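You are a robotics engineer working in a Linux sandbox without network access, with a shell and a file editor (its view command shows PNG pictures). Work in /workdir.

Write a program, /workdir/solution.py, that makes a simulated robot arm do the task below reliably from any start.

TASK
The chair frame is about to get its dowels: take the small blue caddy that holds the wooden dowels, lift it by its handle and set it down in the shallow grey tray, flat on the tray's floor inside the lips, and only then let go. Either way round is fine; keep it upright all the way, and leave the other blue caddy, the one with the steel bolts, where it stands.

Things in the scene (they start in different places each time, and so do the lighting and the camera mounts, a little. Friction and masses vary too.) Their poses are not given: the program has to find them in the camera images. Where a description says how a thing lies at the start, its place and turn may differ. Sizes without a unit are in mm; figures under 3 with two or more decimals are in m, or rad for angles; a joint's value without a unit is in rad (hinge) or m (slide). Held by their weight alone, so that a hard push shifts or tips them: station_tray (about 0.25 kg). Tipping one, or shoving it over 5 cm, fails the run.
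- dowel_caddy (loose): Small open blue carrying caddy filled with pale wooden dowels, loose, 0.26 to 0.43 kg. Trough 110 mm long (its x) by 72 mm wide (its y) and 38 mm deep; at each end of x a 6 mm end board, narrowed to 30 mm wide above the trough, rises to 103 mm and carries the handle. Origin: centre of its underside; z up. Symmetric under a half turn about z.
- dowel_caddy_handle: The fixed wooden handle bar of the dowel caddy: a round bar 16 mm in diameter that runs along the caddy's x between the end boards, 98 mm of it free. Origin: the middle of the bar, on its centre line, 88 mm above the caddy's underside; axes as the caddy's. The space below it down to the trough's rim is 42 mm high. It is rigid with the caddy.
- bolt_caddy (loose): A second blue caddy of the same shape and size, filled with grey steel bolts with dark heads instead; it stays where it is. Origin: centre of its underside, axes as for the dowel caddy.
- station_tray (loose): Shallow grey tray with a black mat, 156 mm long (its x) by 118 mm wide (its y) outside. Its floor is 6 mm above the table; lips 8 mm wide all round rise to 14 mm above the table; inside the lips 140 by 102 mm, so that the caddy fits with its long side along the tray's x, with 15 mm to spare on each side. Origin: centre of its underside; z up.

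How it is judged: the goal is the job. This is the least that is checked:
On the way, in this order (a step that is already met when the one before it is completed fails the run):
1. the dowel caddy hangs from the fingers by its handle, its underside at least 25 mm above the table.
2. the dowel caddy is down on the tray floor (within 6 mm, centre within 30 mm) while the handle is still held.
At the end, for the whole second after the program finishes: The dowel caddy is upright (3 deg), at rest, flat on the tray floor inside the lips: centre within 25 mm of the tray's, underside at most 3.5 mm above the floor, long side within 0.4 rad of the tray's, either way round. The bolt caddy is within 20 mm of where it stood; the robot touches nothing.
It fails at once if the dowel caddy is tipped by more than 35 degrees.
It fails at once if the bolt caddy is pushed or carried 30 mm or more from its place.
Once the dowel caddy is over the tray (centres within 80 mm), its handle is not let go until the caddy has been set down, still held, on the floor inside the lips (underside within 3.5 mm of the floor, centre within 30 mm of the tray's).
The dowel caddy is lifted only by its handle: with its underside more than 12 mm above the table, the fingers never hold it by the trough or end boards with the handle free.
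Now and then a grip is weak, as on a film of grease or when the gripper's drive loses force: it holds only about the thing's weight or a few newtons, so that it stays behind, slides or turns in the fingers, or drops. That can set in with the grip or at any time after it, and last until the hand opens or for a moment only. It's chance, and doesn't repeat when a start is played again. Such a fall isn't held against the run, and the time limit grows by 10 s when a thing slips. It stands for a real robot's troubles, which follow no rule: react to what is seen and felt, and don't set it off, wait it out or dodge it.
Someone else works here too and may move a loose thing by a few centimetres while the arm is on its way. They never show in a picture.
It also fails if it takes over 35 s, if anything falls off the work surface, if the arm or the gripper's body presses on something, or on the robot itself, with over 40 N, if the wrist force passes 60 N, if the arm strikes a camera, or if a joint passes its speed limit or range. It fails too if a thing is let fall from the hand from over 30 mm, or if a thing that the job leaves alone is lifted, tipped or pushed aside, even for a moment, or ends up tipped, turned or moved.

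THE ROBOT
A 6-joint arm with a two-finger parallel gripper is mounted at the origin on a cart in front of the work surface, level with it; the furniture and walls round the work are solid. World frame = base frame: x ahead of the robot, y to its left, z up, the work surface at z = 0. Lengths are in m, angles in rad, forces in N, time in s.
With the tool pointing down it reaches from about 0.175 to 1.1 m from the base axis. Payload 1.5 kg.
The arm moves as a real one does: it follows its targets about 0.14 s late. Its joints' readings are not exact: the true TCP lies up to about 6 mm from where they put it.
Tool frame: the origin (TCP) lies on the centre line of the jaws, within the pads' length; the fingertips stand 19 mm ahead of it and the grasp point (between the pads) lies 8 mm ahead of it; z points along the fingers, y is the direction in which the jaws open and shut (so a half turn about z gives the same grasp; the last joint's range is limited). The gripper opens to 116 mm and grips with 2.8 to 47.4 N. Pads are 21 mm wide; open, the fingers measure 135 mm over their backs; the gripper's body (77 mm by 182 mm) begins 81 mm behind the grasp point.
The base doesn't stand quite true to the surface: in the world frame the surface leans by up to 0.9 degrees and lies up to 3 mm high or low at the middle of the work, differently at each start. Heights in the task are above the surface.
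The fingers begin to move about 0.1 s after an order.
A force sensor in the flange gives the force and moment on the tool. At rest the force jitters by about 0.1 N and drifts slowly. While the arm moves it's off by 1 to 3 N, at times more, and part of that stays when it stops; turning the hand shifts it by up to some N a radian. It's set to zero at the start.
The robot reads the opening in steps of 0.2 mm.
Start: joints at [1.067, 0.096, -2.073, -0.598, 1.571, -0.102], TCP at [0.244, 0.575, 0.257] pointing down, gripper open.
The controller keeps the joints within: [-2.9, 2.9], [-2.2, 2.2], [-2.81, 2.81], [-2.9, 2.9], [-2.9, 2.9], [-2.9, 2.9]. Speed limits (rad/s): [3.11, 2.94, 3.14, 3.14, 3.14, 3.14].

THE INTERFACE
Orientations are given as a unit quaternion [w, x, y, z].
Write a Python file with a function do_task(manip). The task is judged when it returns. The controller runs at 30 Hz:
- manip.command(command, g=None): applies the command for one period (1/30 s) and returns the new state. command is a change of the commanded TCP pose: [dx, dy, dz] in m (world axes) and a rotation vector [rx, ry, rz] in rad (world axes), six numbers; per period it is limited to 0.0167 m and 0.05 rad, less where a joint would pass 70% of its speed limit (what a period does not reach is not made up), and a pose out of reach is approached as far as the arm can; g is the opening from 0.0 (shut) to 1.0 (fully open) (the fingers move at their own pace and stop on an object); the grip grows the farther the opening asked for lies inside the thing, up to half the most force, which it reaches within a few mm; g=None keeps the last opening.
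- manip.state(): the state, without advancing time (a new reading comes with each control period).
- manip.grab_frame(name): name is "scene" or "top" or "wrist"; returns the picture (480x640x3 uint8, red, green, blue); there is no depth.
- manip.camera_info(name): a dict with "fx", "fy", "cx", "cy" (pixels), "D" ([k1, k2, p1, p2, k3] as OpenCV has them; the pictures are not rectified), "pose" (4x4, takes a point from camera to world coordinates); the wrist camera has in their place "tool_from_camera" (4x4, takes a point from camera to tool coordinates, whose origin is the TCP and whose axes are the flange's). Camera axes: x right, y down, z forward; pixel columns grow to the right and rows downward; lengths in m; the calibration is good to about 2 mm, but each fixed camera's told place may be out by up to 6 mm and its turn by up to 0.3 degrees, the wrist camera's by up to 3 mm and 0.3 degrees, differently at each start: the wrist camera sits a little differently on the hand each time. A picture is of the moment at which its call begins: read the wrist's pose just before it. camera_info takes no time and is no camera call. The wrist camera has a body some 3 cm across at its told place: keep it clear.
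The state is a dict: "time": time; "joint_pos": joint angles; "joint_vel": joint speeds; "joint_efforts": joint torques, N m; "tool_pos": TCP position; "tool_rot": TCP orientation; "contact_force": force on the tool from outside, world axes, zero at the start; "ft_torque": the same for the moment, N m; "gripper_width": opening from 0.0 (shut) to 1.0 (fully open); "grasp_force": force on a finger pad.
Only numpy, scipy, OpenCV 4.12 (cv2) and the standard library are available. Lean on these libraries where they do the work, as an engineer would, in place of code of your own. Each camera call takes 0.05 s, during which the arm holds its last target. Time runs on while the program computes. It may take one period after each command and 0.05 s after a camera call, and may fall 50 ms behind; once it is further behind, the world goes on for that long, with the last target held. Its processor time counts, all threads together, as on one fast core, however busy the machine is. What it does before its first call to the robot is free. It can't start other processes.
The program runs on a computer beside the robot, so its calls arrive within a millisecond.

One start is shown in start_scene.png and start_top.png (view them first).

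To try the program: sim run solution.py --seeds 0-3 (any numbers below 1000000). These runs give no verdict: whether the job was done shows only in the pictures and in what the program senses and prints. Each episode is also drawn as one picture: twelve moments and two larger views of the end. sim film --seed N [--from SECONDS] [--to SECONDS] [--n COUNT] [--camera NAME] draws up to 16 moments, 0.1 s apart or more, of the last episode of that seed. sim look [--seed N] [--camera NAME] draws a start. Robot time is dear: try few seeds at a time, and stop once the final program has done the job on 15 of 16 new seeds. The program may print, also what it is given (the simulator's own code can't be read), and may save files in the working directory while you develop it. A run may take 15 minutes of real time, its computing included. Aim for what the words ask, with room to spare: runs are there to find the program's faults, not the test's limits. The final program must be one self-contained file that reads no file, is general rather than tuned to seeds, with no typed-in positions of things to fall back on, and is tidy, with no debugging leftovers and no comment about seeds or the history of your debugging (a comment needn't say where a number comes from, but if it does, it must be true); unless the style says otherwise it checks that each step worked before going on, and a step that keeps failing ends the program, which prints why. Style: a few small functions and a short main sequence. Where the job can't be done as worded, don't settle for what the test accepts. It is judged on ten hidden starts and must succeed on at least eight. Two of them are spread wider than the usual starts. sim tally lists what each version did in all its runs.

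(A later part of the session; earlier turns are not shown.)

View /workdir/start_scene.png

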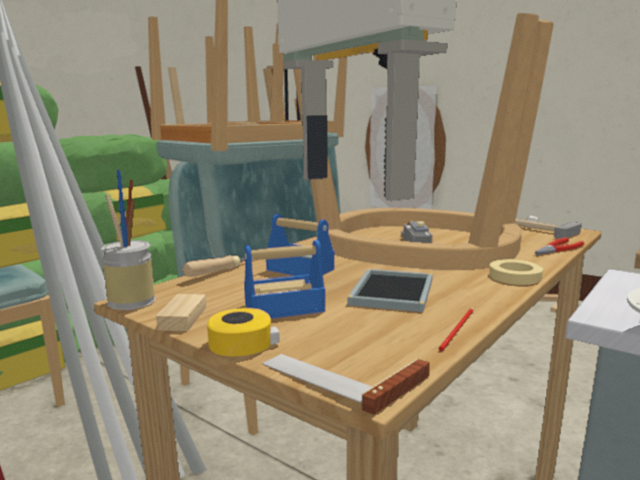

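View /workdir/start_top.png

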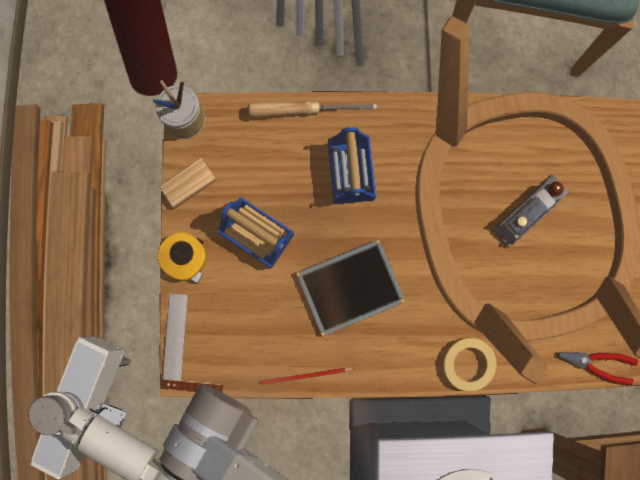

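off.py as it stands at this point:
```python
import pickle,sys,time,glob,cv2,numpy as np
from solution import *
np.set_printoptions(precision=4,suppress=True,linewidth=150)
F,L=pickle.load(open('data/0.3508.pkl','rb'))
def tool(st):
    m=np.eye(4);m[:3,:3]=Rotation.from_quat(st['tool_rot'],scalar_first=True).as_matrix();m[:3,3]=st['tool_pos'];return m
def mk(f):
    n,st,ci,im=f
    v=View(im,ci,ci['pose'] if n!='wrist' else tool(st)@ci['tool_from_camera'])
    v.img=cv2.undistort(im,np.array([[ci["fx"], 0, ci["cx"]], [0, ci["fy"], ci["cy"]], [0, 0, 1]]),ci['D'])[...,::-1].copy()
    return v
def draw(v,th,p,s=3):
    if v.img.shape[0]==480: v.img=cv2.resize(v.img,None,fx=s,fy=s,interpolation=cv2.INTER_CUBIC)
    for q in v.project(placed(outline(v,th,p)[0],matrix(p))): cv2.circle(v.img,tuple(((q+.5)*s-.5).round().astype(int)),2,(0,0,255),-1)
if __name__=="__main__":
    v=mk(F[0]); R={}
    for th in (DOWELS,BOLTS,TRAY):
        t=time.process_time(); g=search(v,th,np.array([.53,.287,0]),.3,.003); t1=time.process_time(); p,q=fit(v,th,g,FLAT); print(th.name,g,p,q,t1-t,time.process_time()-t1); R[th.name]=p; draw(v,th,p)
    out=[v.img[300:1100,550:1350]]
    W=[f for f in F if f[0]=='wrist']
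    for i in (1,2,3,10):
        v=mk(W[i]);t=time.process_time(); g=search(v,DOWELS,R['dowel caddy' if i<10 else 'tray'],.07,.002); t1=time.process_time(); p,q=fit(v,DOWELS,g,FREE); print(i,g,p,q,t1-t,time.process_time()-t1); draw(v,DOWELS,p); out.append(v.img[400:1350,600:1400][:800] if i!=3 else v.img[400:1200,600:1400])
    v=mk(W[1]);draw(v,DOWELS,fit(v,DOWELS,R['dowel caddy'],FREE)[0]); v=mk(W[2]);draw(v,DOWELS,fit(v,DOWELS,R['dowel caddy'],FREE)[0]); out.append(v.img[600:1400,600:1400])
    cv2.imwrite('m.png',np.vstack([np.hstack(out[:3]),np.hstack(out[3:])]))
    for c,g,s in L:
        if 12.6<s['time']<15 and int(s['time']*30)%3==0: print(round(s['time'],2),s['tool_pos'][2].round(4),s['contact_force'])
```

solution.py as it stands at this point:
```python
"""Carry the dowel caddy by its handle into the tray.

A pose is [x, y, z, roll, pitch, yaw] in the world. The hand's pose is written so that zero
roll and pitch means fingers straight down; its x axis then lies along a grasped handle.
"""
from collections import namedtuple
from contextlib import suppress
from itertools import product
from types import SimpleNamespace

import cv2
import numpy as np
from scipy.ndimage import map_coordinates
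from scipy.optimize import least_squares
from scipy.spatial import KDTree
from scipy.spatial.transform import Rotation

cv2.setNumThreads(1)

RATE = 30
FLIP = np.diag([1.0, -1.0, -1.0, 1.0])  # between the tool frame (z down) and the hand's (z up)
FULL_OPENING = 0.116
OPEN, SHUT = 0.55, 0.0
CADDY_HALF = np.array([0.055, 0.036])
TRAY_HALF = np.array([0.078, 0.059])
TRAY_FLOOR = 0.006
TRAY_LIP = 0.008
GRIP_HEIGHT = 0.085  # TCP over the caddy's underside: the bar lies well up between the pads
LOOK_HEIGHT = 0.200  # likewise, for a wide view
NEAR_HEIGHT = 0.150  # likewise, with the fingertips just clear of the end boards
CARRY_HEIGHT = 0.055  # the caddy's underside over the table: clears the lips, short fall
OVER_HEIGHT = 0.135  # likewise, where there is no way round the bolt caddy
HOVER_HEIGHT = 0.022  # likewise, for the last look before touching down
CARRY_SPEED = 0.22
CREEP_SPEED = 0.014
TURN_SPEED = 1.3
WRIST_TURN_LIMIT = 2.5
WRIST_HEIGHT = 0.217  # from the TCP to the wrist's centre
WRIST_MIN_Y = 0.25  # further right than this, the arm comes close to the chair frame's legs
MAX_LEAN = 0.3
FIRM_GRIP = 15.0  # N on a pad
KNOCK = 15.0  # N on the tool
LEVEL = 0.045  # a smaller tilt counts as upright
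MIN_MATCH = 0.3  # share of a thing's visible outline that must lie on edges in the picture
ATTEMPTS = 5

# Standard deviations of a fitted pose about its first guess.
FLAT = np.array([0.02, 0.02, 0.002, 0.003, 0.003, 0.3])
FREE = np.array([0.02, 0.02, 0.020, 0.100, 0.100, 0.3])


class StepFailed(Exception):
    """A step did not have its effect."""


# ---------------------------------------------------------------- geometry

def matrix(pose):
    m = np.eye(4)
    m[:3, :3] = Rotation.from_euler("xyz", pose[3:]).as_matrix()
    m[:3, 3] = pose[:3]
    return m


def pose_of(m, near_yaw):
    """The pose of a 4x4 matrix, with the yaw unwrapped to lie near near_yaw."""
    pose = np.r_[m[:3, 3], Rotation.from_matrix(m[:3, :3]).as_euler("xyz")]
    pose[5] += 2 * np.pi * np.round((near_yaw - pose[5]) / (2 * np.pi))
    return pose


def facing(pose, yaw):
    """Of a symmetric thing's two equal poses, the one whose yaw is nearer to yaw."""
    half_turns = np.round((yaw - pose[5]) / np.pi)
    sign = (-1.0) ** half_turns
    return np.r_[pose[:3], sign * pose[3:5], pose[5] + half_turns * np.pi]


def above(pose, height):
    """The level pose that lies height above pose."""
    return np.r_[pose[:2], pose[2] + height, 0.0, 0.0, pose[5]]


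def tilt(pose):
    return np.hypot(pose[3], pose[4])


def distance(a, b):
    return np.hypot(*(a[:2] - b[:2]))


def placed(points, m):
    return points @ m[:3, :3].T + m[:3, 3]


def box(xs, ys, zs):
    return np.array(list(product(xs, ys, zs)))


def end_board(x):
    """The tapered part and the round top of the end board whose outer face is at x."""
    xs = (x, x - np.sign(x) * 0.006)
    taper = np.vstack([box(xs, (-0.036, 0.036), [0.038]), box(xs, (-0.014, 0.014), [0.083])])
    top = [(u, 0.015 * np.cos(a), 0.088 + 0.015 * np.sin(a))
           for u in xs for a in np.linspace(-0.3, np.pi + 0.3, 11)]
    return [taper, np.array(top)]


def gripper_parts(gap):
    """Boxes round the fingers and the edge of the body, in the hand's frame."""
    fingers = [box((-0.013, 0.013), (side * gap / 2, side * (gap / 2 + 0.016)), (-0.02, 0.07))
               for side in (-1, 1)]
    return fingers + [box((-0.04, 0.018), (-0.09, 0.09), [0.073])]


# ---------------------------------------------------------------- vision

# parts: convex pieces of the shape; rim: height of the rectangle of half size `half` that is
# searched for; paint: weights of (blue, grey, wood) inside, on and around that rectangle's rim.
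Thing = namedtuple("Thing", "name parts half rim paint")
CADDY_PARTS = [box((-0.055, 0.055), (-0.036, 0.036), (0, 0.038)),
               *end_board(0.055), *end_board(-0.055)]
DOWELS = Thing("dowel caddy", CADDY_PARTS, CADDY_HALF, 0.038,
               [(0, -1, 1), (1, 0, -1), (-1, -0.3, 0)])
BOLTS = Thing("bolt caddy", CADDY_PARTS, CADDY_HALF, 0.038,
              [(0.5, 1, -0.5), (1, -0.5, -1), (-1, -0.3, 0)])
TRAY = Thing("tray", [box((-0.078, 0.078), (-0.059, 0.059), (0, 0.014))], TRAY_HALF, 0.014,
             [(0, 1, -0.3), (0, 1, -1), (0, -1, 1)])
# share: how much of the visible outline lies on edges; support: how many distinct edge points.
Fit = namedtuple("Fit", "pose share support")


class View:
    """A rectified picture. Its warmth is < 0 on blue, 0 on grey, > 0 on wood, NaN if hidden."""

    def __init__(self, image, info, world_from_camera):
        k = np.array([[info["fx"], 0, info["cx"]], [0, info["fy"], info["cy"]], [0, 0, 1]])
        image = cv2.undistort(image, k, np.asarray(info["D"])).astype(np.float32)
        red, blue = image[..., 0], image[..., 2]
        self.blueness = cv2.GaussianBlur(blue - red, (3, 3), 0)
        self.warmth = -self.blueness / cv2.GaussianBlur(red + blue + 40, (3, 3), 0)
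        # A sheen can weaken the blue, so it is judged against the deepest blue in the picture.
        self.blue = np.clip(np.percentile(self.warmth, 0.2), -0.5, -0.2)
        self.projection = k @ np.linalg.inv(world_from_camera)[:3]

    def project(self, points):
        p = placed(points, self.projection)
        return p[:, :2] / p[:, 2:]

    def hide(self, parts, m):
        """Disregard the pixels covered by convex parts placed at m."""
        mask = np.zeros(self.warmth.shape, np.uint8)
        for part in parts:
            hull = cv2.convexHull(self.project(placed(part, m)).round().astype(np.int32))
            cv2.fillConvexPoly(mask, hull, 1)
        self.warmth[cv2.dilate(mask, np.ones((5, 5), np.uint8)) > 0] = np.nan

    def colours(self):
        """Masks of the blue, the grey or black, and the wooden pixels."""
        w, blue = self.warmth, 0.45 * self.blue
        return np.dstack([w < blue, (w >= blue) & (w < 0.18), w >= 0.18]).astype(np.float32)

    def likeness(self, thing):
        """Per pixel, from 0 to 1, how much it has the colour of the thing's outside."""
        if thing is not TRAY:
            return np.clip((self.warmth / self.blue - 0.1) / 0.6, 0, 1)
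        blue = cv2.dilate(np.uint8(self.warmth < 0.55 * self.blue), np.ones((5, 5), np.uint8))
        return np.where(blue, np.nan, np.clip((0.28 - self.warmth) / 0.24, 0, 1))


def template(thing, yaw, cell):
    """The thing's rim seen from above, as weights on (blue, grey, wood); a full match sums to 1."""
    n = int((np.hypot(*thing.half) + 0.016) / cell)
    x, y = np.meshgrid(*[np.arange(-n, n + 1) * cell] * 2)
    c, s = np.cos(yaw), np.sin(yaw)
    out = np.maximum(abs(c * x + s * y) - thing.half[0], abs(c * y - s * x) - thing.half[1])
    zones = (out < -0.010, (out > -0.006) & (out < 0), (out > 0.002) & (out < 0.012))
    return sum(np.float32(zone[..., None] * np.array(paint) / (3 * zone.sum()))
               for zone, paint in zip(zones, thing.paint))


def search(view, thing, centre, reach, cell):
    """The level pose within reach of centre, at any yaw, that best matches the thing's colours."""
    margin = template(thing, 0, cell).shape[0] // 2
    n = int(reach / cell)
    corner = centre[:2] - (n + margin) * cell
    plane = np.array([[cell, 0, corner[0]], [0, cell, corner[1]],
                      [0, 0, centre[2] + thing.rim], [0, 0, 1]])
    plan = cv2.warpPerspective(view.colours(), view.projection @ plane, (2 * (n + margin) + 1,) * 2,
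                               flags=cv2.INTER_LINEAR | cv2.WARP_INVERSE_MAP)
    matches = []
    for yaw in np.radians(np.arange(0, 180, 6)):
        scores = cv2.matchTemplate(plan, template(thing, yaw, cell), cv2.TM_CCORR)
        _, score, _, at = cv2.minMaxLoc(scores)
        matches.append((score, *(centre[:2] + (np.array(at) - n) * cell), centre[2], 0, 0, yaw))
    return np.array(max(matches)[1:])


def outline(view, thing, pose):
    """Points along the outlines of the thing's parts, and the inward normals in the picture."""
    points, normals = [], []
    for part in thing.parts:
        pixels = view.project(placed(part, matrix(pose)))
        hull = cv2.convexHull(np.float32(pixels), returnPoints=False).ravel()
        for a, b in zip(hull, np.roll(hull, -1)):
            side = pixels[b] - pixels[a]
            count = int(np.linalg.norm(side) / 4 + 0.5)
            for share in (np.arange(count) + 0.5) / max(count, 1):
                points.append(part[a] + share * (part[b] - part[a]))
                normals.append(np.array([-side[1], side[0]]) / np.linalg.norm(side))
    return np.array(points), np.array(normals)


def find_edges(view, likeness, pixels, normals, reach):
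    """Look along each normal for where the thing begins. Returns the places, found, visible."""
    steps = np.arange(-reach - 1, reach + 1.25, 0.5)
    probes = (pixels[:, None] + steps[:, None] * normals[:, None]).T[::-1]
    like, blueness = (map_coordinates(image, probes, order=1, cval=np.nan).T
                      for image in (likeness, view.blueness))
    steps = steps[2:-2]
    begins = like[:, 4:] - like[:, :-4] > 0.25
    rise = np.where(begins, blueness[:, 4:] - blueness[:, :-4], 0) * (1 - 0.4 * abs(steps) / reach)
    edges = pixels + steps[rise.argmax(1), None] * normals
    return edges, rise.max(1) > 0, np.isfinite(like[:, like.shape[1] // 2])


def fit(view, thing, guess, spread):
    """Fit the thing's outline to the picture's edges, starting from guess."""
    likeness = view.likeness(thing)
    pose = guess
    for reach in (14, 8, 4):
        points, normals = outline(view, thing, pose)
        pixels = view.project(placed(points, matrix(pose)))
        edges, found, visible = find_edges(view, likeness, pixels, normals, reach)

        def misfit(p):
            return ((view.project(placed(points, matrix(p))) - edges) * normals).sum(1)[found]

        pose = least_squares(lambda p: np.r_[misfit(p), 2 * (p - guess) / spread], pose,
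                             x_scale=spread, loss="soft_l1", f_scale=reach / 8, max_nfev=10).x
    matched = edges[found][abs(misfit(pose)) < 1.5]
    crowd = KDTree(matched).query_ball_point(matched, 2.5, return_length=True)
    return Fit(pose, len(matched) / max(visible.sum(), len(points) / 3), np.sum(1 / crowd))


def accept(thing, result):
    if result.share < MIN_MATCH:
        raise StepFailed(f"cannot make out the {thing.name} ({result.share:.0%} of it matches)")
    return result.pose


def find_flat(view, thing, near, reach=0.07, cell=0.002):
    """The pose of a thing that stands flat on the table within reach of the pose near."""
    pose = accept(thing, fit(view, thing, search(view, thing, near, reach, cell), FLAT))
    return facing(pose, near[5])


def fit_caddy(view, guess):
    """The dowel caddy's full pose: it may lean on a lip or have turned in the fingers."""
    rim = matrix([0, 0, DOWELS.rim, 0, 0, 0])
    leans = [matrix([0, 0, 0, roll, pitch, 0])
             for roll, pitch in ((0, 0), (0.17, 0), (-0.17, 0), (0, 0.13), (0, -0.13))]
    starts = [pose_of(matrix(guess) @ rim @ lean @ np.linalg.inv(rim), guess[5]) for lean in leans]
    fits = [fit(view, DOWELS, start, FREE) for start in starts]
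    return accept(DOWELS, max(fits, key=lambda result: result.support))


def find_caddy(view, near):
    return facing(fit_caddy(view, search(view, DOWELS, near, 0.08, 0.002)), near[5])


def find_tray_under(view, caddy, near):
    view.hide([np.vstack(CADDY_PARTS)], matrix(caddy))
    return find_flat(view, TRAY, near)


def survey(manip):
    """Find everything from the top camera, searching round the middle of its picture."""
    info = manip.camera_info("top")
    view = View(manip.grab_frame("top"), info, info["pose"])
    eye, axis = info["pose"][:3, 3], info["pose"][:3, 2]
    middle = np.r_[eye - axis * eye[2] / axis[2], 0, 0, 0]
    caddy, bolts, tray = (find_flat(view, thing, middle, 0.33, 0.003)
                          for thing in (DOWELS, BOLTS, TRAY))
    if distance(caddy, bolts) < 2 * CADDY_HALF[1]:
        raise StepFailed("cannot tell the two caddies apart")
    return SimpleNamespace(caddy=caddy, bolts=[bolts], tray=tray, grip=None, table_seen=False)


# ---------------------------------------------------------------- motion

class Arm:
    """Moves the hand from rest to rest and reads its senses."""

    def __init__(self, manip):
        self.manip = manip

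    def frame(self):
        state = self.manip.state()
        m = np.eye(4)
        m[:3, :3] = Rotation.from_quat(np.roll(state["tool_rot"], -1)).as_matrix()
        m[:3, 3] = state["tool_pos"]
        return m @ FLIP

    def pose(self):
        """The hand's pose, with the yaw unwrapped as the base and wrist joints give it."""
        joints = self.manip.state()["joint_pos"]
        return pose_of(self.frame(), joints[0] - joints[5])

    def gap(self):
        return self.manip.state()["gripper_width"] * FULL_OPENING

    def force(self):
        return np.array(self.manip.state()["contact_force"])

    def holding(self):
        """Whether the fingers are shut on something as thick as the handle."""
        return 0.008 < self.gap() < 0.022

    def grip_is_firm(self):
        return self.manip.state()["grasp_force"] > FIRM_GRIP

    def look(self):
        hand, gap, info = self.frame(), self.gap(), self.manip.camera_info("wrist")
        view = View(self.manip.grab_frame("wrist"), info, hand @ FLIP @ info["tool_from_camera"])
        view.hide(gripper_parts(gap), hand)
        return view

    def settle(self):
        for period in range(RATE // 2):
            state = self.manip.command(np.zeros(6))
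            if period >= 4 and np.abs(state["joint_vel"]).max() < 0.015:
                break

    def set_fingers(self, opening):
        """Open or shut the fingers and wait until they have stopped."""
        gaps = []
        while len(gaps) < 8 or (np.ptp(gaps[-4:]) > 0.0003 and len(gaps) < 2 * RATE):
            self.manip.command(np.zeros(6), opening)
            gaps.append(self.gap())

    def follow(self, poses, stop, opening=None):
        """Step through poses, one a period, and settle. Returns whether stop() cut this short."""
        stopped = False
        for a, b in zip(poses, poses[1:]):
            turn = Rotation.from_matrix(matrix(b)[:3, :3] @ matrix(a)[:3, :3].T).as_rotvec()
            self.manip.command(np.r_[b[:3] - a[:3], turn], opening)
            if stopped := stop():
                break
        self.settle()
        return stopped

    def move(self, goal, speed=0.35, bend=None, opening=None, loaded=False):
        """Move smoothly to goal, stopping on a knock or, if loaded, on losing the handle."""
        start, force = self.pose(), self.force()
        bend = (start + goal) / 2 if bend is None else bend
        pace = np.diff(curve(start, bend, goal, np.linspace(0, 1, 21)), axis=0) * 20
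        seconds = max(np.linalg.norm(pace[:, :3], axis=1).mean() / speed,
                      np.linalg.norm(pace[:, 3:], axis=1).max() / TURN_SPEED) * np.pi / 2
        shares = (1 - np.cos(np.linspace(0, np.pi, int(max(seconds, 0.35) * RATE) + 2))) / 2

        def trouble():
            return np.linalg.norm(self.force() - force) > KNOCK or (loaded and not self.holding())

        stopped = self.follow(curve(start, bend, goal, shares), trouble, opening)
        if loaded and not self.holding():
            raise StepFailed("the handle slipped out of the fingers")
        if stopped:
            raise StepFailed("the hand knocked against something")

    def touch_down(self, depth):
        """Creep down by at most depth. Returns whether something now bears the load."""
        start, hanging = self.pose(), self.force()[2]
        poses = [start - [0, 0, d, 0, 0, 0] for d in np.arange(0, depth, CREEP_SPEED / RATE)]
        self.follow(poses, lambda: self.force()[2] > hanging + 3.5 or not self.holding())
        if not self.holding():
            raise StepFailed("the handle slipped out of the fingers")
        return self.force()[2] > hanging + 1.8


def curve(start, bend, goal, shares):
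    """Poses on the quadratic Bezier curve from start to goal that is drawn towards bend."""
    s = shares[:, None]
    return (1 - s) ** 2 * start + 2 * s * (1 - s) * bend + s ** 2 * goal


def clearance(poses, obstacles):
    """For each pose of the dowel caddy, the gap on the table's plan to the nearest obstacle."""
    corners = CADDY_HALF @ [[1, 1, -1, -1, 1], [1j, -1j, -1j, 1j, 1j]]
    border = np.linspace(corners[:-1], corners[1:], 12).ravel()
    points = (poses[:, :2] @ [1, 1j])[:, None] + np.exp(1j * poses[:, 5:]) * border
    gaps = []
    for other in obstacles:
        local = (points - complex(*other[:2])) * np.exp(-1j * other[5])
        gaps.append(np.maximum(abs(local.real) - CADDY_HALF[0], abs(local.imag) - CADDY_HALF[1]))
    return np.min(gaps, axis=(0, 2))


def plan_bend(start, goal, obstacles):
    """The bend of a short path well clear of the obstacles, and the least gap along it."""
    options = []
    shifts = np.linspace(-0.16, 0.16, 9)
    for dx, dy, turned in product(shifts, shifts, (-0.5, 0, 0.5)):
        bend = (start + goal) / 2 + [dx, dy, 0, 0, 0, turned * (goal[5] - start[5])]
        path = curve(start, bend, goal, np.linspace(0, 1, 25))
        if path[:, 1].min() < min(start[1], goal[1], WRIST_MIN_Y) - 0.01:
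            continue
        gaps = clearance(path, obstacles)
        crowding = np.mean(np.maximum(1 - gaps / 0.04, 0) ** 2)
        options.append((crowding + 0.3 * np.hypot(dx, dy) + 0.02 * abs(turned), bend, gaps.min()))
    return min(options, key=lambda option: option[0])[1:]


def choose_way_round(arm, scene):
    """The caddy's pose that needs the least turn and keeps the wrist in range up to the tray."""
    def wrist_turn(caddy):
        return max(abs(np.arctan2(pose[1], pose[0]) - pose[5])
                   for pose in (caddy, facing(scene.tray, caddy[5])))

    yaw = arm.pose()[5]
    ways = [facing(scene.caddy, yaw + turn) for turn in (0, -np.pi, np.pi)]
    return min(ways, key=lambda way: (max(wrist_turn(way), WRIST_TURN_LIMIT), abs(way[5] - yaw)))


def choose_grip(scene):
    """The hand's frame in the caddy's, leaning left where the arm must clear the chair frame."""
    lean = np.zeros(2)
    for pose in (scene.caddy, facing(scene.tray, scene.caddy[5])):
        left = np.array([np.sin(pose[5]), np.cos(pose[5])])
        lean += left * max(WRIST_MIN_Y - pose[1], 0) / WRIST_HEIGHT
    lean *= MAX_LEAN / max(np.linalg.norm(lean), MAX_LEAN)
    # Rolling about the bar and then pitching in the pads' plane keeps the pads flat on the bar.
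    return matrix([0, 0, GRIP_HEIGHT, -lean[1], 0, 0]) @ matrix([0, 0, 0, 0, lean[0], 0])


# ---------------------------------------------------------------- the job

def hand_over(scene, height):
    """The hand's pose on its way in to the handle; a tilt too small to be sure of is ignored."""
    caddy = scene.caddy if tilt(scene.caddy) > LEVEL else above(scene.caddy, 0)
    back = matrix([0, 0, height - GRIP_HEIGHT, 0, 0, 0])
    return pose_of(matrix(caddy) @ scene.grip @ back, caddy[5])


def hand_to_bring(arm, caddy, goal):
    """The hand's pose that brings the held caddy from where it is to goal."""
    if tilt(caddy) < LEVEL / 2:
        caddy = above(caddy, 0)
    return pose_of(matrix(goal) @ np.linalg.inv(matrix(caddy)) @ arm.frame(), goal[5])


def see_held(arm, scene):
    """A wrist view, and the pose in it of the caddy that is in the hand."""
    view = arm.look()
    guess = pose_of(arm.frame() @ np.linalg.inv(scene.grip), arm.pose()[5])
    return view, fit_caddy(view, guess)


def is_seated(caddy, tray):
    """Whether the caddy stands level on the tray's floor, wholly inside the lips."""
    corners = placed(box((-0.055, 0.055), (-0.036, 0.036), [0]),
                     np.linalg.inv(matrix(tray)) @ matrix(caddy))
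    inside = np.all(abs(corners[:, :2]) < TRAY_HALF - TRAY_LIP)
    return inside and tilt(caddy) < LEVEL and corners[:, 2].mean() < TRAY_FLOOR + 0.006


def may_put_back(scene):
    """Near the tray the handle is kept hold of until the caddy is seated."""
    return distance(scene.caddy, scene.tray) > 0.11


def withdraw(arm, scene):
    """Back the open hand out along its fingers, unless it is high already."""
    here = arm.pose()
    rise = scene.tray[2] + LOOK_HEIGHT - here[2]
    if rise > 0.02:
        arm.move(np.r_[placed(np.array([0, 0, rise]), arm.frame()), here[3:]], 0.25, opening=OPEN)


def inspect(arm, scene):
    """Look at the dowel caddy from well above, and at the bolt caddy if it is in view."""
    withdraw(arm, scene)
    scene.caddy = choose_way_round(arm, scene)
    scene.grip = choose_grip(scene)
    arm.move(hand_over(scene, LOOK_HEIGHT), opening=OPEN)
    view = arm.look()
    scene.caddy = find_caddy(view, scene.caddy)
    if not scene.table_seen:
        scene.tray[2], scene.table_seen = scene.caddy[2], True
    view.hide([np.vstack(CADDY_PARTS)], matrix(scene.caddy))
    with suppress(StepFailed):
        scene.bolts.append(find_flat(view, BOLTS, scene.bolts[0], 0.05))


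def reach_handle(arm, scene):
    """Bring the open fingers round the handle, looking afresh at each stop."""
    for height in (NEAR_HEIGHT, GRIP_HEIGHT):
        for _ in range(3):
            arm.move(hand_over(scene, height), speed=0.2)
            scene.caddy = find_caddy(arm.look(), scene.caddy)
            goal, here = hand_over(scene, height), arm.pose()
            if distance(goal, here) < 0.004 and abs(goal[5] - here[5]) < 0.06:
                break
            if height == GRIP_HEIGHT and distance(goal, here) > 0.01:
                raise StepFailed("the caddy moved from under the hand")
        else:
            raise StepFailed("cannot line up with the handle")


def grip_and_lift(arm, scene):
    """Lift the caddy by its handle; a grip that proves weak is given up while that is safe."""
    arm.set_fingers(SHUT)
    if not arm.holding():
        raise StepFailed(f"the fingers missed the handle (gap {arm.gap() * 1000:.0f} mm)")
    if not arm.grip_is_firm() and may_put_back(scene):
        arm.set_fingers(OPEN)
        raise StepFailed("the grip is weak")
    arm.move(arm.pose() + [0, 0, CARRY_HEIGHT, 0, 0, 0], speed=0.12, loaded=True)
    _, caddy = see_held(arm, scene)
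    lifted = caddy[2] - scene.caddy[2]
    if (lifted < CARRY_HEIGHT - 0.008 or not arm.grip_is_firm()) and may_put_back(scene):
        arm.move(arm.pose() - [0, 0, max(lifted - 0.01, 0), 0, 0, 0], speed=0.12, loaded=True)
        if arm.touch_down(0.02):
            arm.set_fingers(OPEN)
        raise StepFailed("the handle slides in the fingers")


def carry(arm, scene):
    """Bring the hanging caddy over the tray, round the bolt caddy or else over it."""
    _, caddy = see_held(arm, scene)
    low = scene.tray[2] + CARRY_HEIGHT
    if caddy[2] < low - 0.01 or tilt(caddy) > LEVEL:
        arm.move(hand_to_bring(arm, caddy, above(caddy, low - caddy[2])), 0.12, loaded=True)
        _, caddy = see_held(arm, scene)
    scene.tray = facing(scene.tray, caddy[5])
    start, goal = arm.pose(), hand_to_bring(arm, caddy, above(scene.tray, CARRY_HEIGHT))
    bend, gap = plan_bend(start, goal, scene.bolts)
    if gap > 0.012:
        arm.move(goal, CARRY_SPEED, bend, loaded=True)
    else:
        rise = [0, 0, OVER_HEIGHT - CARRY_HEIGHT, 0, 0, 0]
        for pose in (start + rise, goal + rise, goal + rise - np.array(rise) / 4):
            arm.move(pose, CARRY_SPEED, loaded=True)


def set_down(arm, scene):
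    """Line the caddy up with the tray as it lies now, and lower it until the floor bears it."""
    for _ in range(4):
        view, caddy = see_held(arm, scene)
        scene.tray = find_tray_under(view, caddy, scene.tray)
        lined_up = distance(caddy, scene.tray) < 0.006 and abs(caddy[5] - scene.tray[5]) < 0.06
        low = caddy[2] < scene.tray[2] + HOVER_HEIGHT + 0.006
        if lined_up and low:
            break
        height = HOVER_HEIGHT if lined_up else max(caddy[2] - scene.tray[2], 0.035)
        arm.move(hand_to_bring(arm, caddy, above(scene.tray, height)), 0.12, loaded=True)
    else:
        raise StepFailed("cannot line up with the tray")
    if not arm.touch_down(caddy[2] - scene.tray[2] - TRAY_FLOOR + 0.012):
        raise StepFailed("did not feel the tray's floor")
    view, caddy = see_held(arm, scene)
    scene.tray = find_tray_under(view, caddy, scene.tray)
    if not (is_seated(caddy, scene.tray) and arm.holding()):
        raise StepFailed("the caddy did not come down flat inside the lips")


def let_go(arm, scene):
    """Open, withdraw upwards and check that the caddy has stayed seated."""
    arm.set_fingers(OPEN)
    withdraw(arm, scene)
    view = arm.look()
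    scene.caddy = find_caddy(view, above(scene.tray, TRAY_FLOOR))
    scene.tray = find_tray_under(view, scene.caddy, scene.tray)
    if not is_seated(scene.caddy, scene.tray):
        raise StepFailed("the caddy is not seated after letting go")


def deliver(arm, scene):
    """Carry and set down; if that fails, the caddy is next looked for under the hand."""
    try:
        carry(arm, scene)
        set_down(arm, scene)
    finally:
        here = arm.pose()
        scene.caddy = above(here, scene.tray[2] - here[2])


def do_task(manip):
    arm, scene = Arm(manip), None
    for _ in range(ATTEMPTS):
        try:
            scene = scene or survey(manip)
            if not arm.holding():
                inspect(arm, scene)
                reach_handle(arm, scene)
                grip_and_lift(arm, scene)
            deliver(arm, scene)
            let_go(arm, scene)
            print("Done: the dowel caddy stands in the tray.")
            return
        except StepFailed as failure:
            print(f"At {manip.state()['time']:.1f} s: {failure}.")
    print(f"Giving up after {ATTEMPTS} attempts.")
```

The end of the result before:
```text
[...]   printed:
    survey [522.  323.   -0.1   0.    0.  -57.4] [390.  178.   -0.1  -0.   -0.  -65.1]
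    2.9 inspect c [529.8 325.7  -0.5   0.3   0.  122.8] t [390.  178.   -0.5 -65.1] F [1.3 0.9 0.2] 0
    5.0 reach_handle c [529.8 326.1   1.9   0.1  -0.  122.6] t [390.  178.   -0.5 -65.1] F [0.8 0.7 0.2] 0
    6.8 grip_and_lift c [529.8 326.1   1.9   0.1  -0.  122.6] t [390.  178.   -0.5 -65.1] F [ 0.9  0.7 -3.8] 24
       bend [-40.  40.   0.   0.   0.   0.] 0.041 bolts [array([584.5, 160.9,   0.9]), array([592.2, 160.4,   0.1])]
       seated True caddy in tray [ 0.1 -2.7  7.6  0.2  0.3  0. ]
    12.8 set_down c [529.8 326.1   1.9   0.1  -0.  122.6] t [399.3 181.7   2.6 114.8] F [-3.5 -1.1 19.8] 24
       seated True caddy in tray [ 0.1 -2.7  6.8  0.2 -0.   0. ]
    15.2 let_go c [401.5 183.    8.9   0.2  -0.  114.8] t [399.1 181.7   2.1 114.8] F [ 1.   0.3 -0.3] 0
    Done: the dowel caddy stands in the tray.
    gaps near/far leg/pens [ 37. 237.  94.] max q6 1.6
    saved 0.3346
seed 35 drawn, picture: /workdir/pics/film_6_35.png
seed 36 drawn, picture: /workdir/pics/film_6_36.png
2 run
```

```bash
cd /workdir; sed -i 's/s.log=\[\]$/s.log=[]; s.key="%.4f"%m.camera_info("top")["pose"][0,3]/; s/^        key=.*/        key=s.key/' rec.py; sim run dev.py --seeds 17 | tail -15; ls -t data | head -1
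cat > replay.py <<'E'
from off import *
import solution as S
def load(k): return pickle.load(open(f'data/{k}','rb'))
def mw(f):
    v=mk(f); v.hide(gripper_parts(f[1]['gripper_width']*.116),tool(f[1])@FLIP); return v
E
python3 - <<'E'
from replay import *
import os
k=sorted(os.listdir('data'),key=lambda f:os.path.getmtime('data/'+f))[-1]
Fr,_=load(k);W=[f for f in Fr if f[0]=='wrist'];out=[]
for f in W:
    v=mw(f);h=pose_of(tool(f[1])@FLIP,0)
    try:
        if f[1]['gripper_width']>.3: p=find_caddy(v,np.r_[h[:2],0,0,0,h[5]])
        else: p=fit_caddy(v,above(h,-.085))
        print(round(f[1]['time'],1),h,p,np.array(fit(v,DOWELS,p,FREE)[1:]),v.blue); draw(v,DOWELS,p,1.5)
    except StepFailed as e: print(e); v.img=cv2.resize(v.img,None,fx=1.5,fy=1.5)
    out.append(v.img[80:680,250:750])
out+=[out[0]]*8
cv2.imwrite('m.png',np.vstack([np.hstack(out[:4]),np.hstack(out[4:8]),np.hstack(out[8:12])]))
E
```

View /workdir/m.png

View /workdir/pics/film_6_36.png

```text
       seated True caddy in tray [ 1.5  4.4  9.2  0.7 -0.5  0. ]
    14.7 set_down c [622.2 194.5   0.8   1.2  -3.1  16.7] t [436.9 178.4   2.7 -67.5] F [-3.1 -4.1 15.5] 24
       seated False caddy in tray [ 7.5  5.  10.9 -0.  -4.3  1. ]
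    At 16.8 s: the caddy is not seated after letting go.
    17.9 inspect c [438.8 183.2  11.7   0.1   2.1 -68.7] t [436.7 178.3   2.8 -67.4] F [ 1.8 -2.4  0.6] 0
    At 20.0 s: the caddy moved from under the hand.
    22.3 inspect c [440.4 183.2  11.7   0.7   1.7 -69.8] t [436.7 178.3   2.8 -67.4] F [ 1.8 -2.7  0.8] 0
    At 25.6 s: cannot line up with the handle.
    27.4 inspect c [440.1 179.6  10.8   0.3   0.1 -68.3] t [436.7 178.3   2.8 -67.4] F [ 2.  -2.9  0.9] 0
    At 30.4 s: cannot line up with the handle.
    32.2 inspect c [438.6 183.5  11.8  -0.    2.4 -68.7] t [436.7 178.3   2.8 -67.4] F [ 1.9 -2.9  0.6] 0
    gaps near/far leg/pens [ 25.  65. 164.] max q6 1.72
    saved 0.3429
seed 17 drawn, picture: /workdir/pics/film_7_17.png
1 run
0.3429.pkl
3.1 [ 0.5832  0.2205  0.1954 -0.2572 -0.1547  0.3028] [ 0.6213  0.1954  0.007  -0.0046 -0.0501  0.2793] [  0.4542 123.    ] -0.4244682
4.4 [ 0.6007  0.2064  0.1534 -0.2653 -0.2076  0.32  ] [ 0.6233  0.1964  0.008  -0.0106 -0.0756  0.2838] [  0.4468 112.0833] -0.42114586
5.5 [ 0.6159  0.1951  0.0924 -0.2678 -0.2168  0.3238] [ 0.6225  0.1944  0.0004  0.0211 -0.0556  0.295 ] [  0.4603 115.5   ] -0.42071384
6.3 [ 0.6186  0.1904  0.0846 -0.2359 -0.2083  0.3285] [ 0.6222  0.1944  0.0007  0.0207 -0.0538  0.2917] [  0.5121 109.2333] -0.42125574
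8.2 [ 0.6187  0.1908  0.1397 -0.2342 -0.209   0.3293] [ 0.6198  0.1947  0.061   0.01   -0.0326  0.2834] [ 0.4651 90.    ] -0.41997012
8.4 [ 0.6186  0.1907  0.1396 -0.2346 -0.2084  0.3293] [ 0.6196  0.1945  0.0608  0.0097 -0.0316  0.2816] [ 0.4672 91.1667] -0.42027014
10.7 [ 0.4241  0.1821  0.142  -0.2425 -0.177  -1.1235] [ 0.4268  0.1832  0.0639  0.0006 -0.0045 -1.1686] [  0.5513 116.    ] -0.42536893
11.6 [ 0.4321  0.1765  0.1409 -0.2457 -0.175  -1.1345] [ 0.4346  0.1776  0.063  -0.0021 -0.0029 -1.1801] [  0.5285 109.3333] -0.42476952
12.8 [ 0.4358  0.1774  0.1022 -0.2448 -0.1759 -1.1316] [ 0.4382  0.179   0.0238  0.0026  0.0016 -1.1821] [ 0.5038 99.3333] -0.42525607
14.3 [ 0.4374  0.1773  0.0886 -0.2388 -0.1777 -1.1332] [ 0.4415  0.1787  0.0115  0.0124 -0.0084 -1.1785] [  0.5428 101.5   ] -0.424722
16.4 [ 0.4508  0.205   0.1942 -0.2503 -0.1756 -1.1322] [ 0.4441  0.1732  0.0135 -0.002  -0.0744 -1.1579] [  0.4814 114.1667] -0.4185477
17.6 [ 0.4392  0.2213  0.2076 -0.1228 -0.3473 -1.1252] [ 0.4381  0.1853  0.0127 -0.003   0.0615 -1.2065] [  0.4684 127.6667] -0.41912195
18.6 [ 0.4388  0.203   0.1594 -0.1214 -0.2751 -1.1656] [ 0.4401  0.1805  0.0103  0.0114  0.0109 -1.1938] [  0.4281 128.    ] -0.42222428
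19.8 [ 0.44    0.1785  0.0949 -0.1192 -0.3343 -1.1441] [ 0.4463  0.1617  0.0049  0.0142 -0.1878 -1.1301] [ 0.3962 95.    ] -0.42172843
21.9 [ 0.4745  0.2444  0.1903 -0.4308 -0.4023 -1.0291] [ 0.4403  0.1833  0.0112  0.0116  0.0301 -1.2195] [ 0.4722 89.0167] -0.41115853
23.3 [ 0.443   0.2044  0.1596 -0.1243 -0.2737 -1.1829] [ 0.4398  0.1807  0.0103  0.0093  0.0136 -1.1941] [  0.4524 138.4167] -0.42016554
24.2 [ 0.4391  0.2061  0.1602 -0.1352 -0.418  -1.1149] [ 0.4398  0.182   0.0109  0.0109  0.0172 -1.1935] [  0.4049 122.    ] -0.4198845
25.3 [ 0.4435  0.1937  0.1642 -0.1223 -0.1369 -1.1978] [ 0.4411  0.1771  0.0105  0.0005 -0.0203 -1.182 ] [  0.5238 138.25  ] -0.4211365
27.0 [ 0.4413  0.2127  0.207  -0.1171 -0.2743 -1.1513] [ 0.4397  0.1805  0.0104  0.0053  0.0124 -1.1934] [  0.495  128.4167] -0.41929194
28.1 [ 0.4411  0.2002  0.1589 -0.1175 -0.2757 -1.1587] [ 0.4401  0.1804  0.0103  0.0122  0.0098 -1.1931] [  0.4392 129.    ] -0.42178264
29.1 [ 0.4373  0.2054  0.1592 -0.1294 -0.4243 -1.1234] [ 0.4398  0.1817  0.0109  0.0094  0.0145 -1.1941] [  0.4067 121.6667] -0.41922003
30.2 [ 0.4415  0.197   0.1617 -0.1088 -0.2    -1.1773] [ 0.4442  0.172   0.0146  0.0069 -0.088  -1.1699] [  0.4176 132.6667] -0.4219623
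31.9 [ 0.4386  0.2198  0.2073 -0.1193 -0.328  -1.1418] [ 0.4398  0.181   0.0108  0.0059  0.0109 -1.1938] [  0.4603 126.4167] -0.41954315
33.0 [ 0.4402  0.2042  0.1603 -0.1181 -0.2759 -1.1663] [ 0.4401  0.1801  0.0102  0.0084  0.0062 -1.1937] [  0.4332 131.    ] -0.42135987
34.0 [ 0.4377  0.2059  0.1587 -0.135  -0.4274 -1.1198] [ 0.44    0.1811  0.0107  0.0108  0.0081 -1.1926] [  0.4074 120.3333] -0.4193408
```

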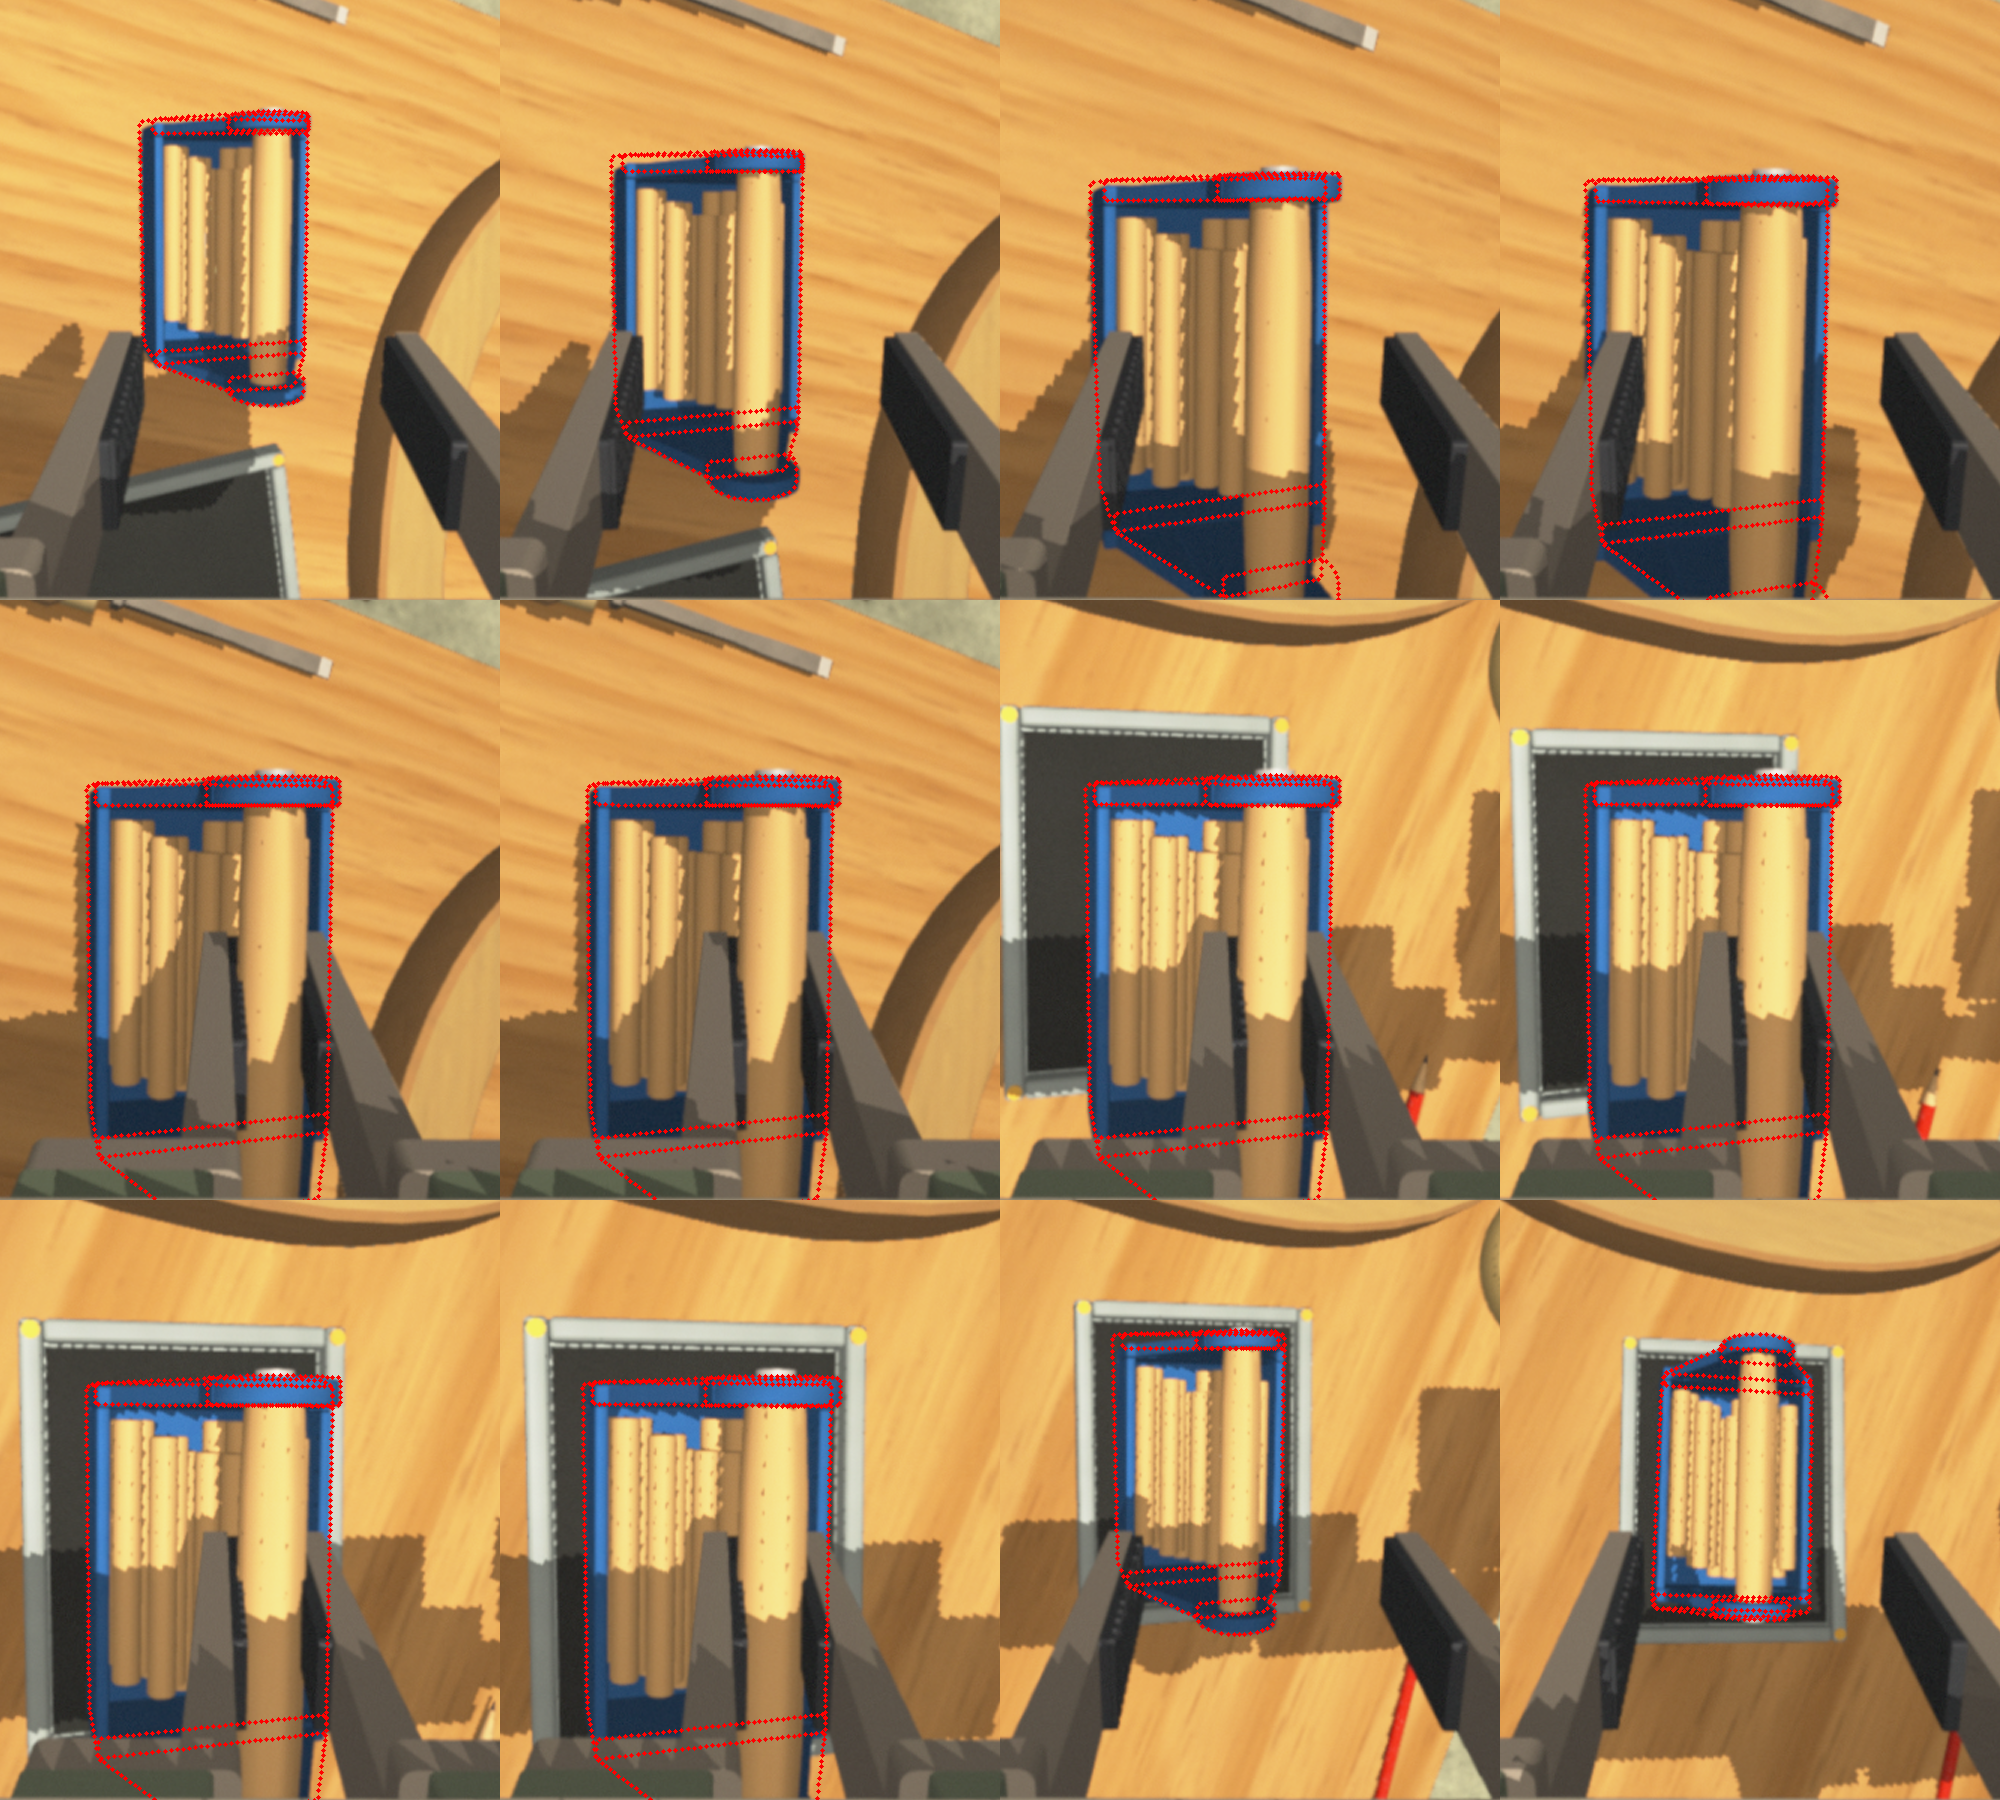

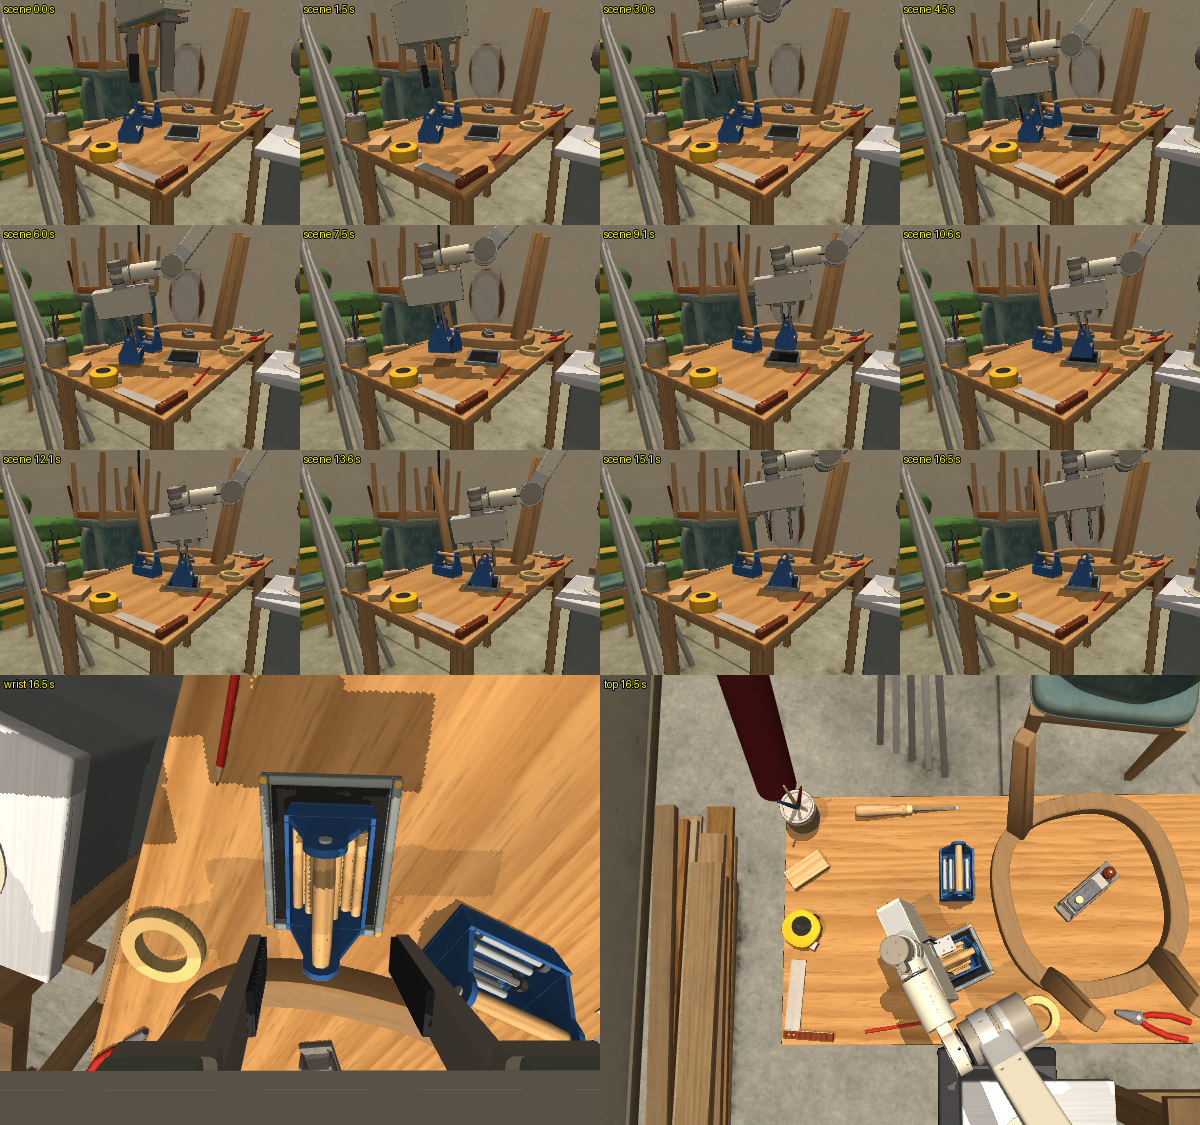

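```bash
cd /workdir; python3 - <<'E'
s=open('solution.py').read()
def rep(a,b):
    global s
    assert a in s,a
    s=s.replace(a,b)
a=s.index('def outline');b=s.index('def find_edges')
s=s[:a]+'''def outline(view, thing, pose):
    """Points on the parts' outlines that no taller part covers, and inward normals in the picture."""
    points, normals, covers = [], [], []
    for part in sorted(thing.parts, key=lambda part: -part[:, 2].max()):
        pixels = np.float32(view.project(placed(part, matrix(pose))))
        hull = cv2.convexHull(pixels, returnPoints=False).ravel()
        for a, b in zip(hull, np.roll(hull, -1)):
            side = pixels[b] - pixels[a]
            count = int(np.linalg.norm(side) / 4 + 0.5)
            for share in (np.arange(count) + 0.5) / max(count, 1):
                pixel = (pixels[a] + share * side).tolist()
                if all(cv2.pointPolygonTest(cover, pixel, True) < -1.5 for cover in covers):
                    points.append(part[a] + share * (part[b] - part[a]))
                    normals.append(np.array([-side[1], side[0]]) / np.linalg.norm(side))
        covers.append(pixels[hull])
    return np.array(points), np.array(normals)


'''+s[b:]
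rep('''        """Step through poses, one a period, and settle. Returns whether stop() cut this short."""
        stopped = False
''','''        """Step through poses, one a period. Returns whether stop() cut this short."""
''')
rep('''            if stopped := stop():
                break
        self.settle()
        return stopped
''','''            if stop():
                return True
        return False
''')
rep('''trouble, opening)
''','''trouble, opening)
        self.settle()
''')
rep('''        self.follow(poses, lambda: self.force()[2] > hanging + 3.5 or not self.holding())
''','''        if self.follow(poses, lambda: self.force()[2] > hanging + 3.5 or not self.holding()):
            # The target runs ahead of the arm; taking part of its lead back keeps the press light.
            self.manip.command([0, 0, CREEP_SPEED * 0.08, 0, 0, 0])
        self.settle()
''')
open('solution.py','w').write(s)
E
cat > ev.py <<'E'
from replay import *
import os
for k in sys.argv[1:] or sorted(os.listdir('data')):
    Fr,_=load(k);W=[f for f in Fr if f[0]=='wrist'];r=[];t=time.process_time()
    for f in W[(k=='0.3508.pkl'):]:
        v=mw(f);h=pose_of(tool(f[1])@FLIP,0)
        try:
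            if f[1]['gripper_width']>.3: p=find_caddy(v,np.r_[h[:2],0,0,0,h[5]])
            else: p=fit_caddy(v,above(h,-.085))
            r.append([*np.degrees(p[3:5]),p[2]*1000,fit(v,DOWELS,p,FREE).share*100])
        except StepFailed as e: print(e)
    np.set_printoptions(linewidth=250,precision=1)
    print(k,(time.process_time()-t)/len(W));print(np.array(r).T)
E
python3 ev.py
```

```text
0.3346.pkl 0.224189987
[[-2.2 -0.6 -0.9  0.3  0.3  0.2  0.2  0.3  0.2  0.2]
 [ 2.9  3.2  0.2 -0.  -0.  -0.1 -0.1  0.1  0.2 -0. ]
 [ 4.8  2.8  2.9 56.8 56.7 55.5 55.3 25.6 10.2  8.7]
 [45.7 44.2 35.7 63.5 63.5 63.3 63.7 63.3 63.7 56.2]]
0.3429.pkl 0.23290754751999998
[[  0.1   0.1   1.1   0.7   1.    0.6   5.3  -0.4  -0.    0.6   0.7   0.3   0.6   0.9   0.8   0.4   0.6   0.2   0.4   0.6   0.7   0.3   0.2   0.3   0.6]
 [ -0.6  -0.1  -2.3   0.1   0.3   0.1   0.5   2.1   1.2   0.9  -0.5   2.8   0.7 -10.6   1.3   0.9   0.6  -0.4   0.8   0.6   0.9  -2.    1.    0.3   0.6]
 [  3.6   4.5   1.1   4.1  59.8  60.6  58.9  63.2  23.6  11.7  10.   11.1   9.1   4.3   9.4   9.2   9.3   9.5   8.5   9.5   9.6  11.4   9.1   9.    9.4]
 [ 59.7  54.4  60.4  62.1  62.3  61.4  66.1  69.   69.   68.8  61.   56.7  53.4  47.7  49.2  53.8  51.8  58.4  61.9  53.6  52.7  53.8  59.3  54.3  53.1]]
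0.3483.pkl 0.2298957943333334
[[ 0.3  0.5  0.4  0.6  0.6  0.8 -0.6  0.8  0.9]
 [-0.4 -0.1 -0.   0.   0.  -1.8  0.1  0.2 -0.1]
 [-1.9  0.2  1.  54.1 54.1 51.5 23.4  7.7  8. ]
 [69.  55.6 55.4 58.3 58.3 60.8 60.2 61.  59.8]]
0.3508.pkl 0.2179816209090909
[[-0.  -0.2 -0.2 -0.1 -0.1 -0.  -0.1 -0.3 -0.2 -0.3]
 [-0.5 -0.6 -0.2 -0.2 -0.2 -0.4 -0.4 -0.2 -0.4 -0.6]
 [ 7.2  5.   7.   7.  57.4 57.8 32.9 13.3 12.8 12.8]
 [59.5 54.  60.2 64.4 63.3 64.4 63.6 63.6 60.2 58.1]]
0.3614.pkl 0.2152419699000001
[[ -0.3  -0.1  -0.1   0.1  -0.1   0.5   0.5   0.3  -0.1  -0.3]
 [  0.4   0.3   0.4   0.6   0.7   0.4   0.3   0.3   0.3  -0.1]
 [ -0.8  -0.9  -1.   54.6  54.5 113.8 113.8  23.7   7.1   6.9]
 [ 58.   52.7  54.5  62.9  62.9  63.6  63.2  63.   62.5  57.4]]
```

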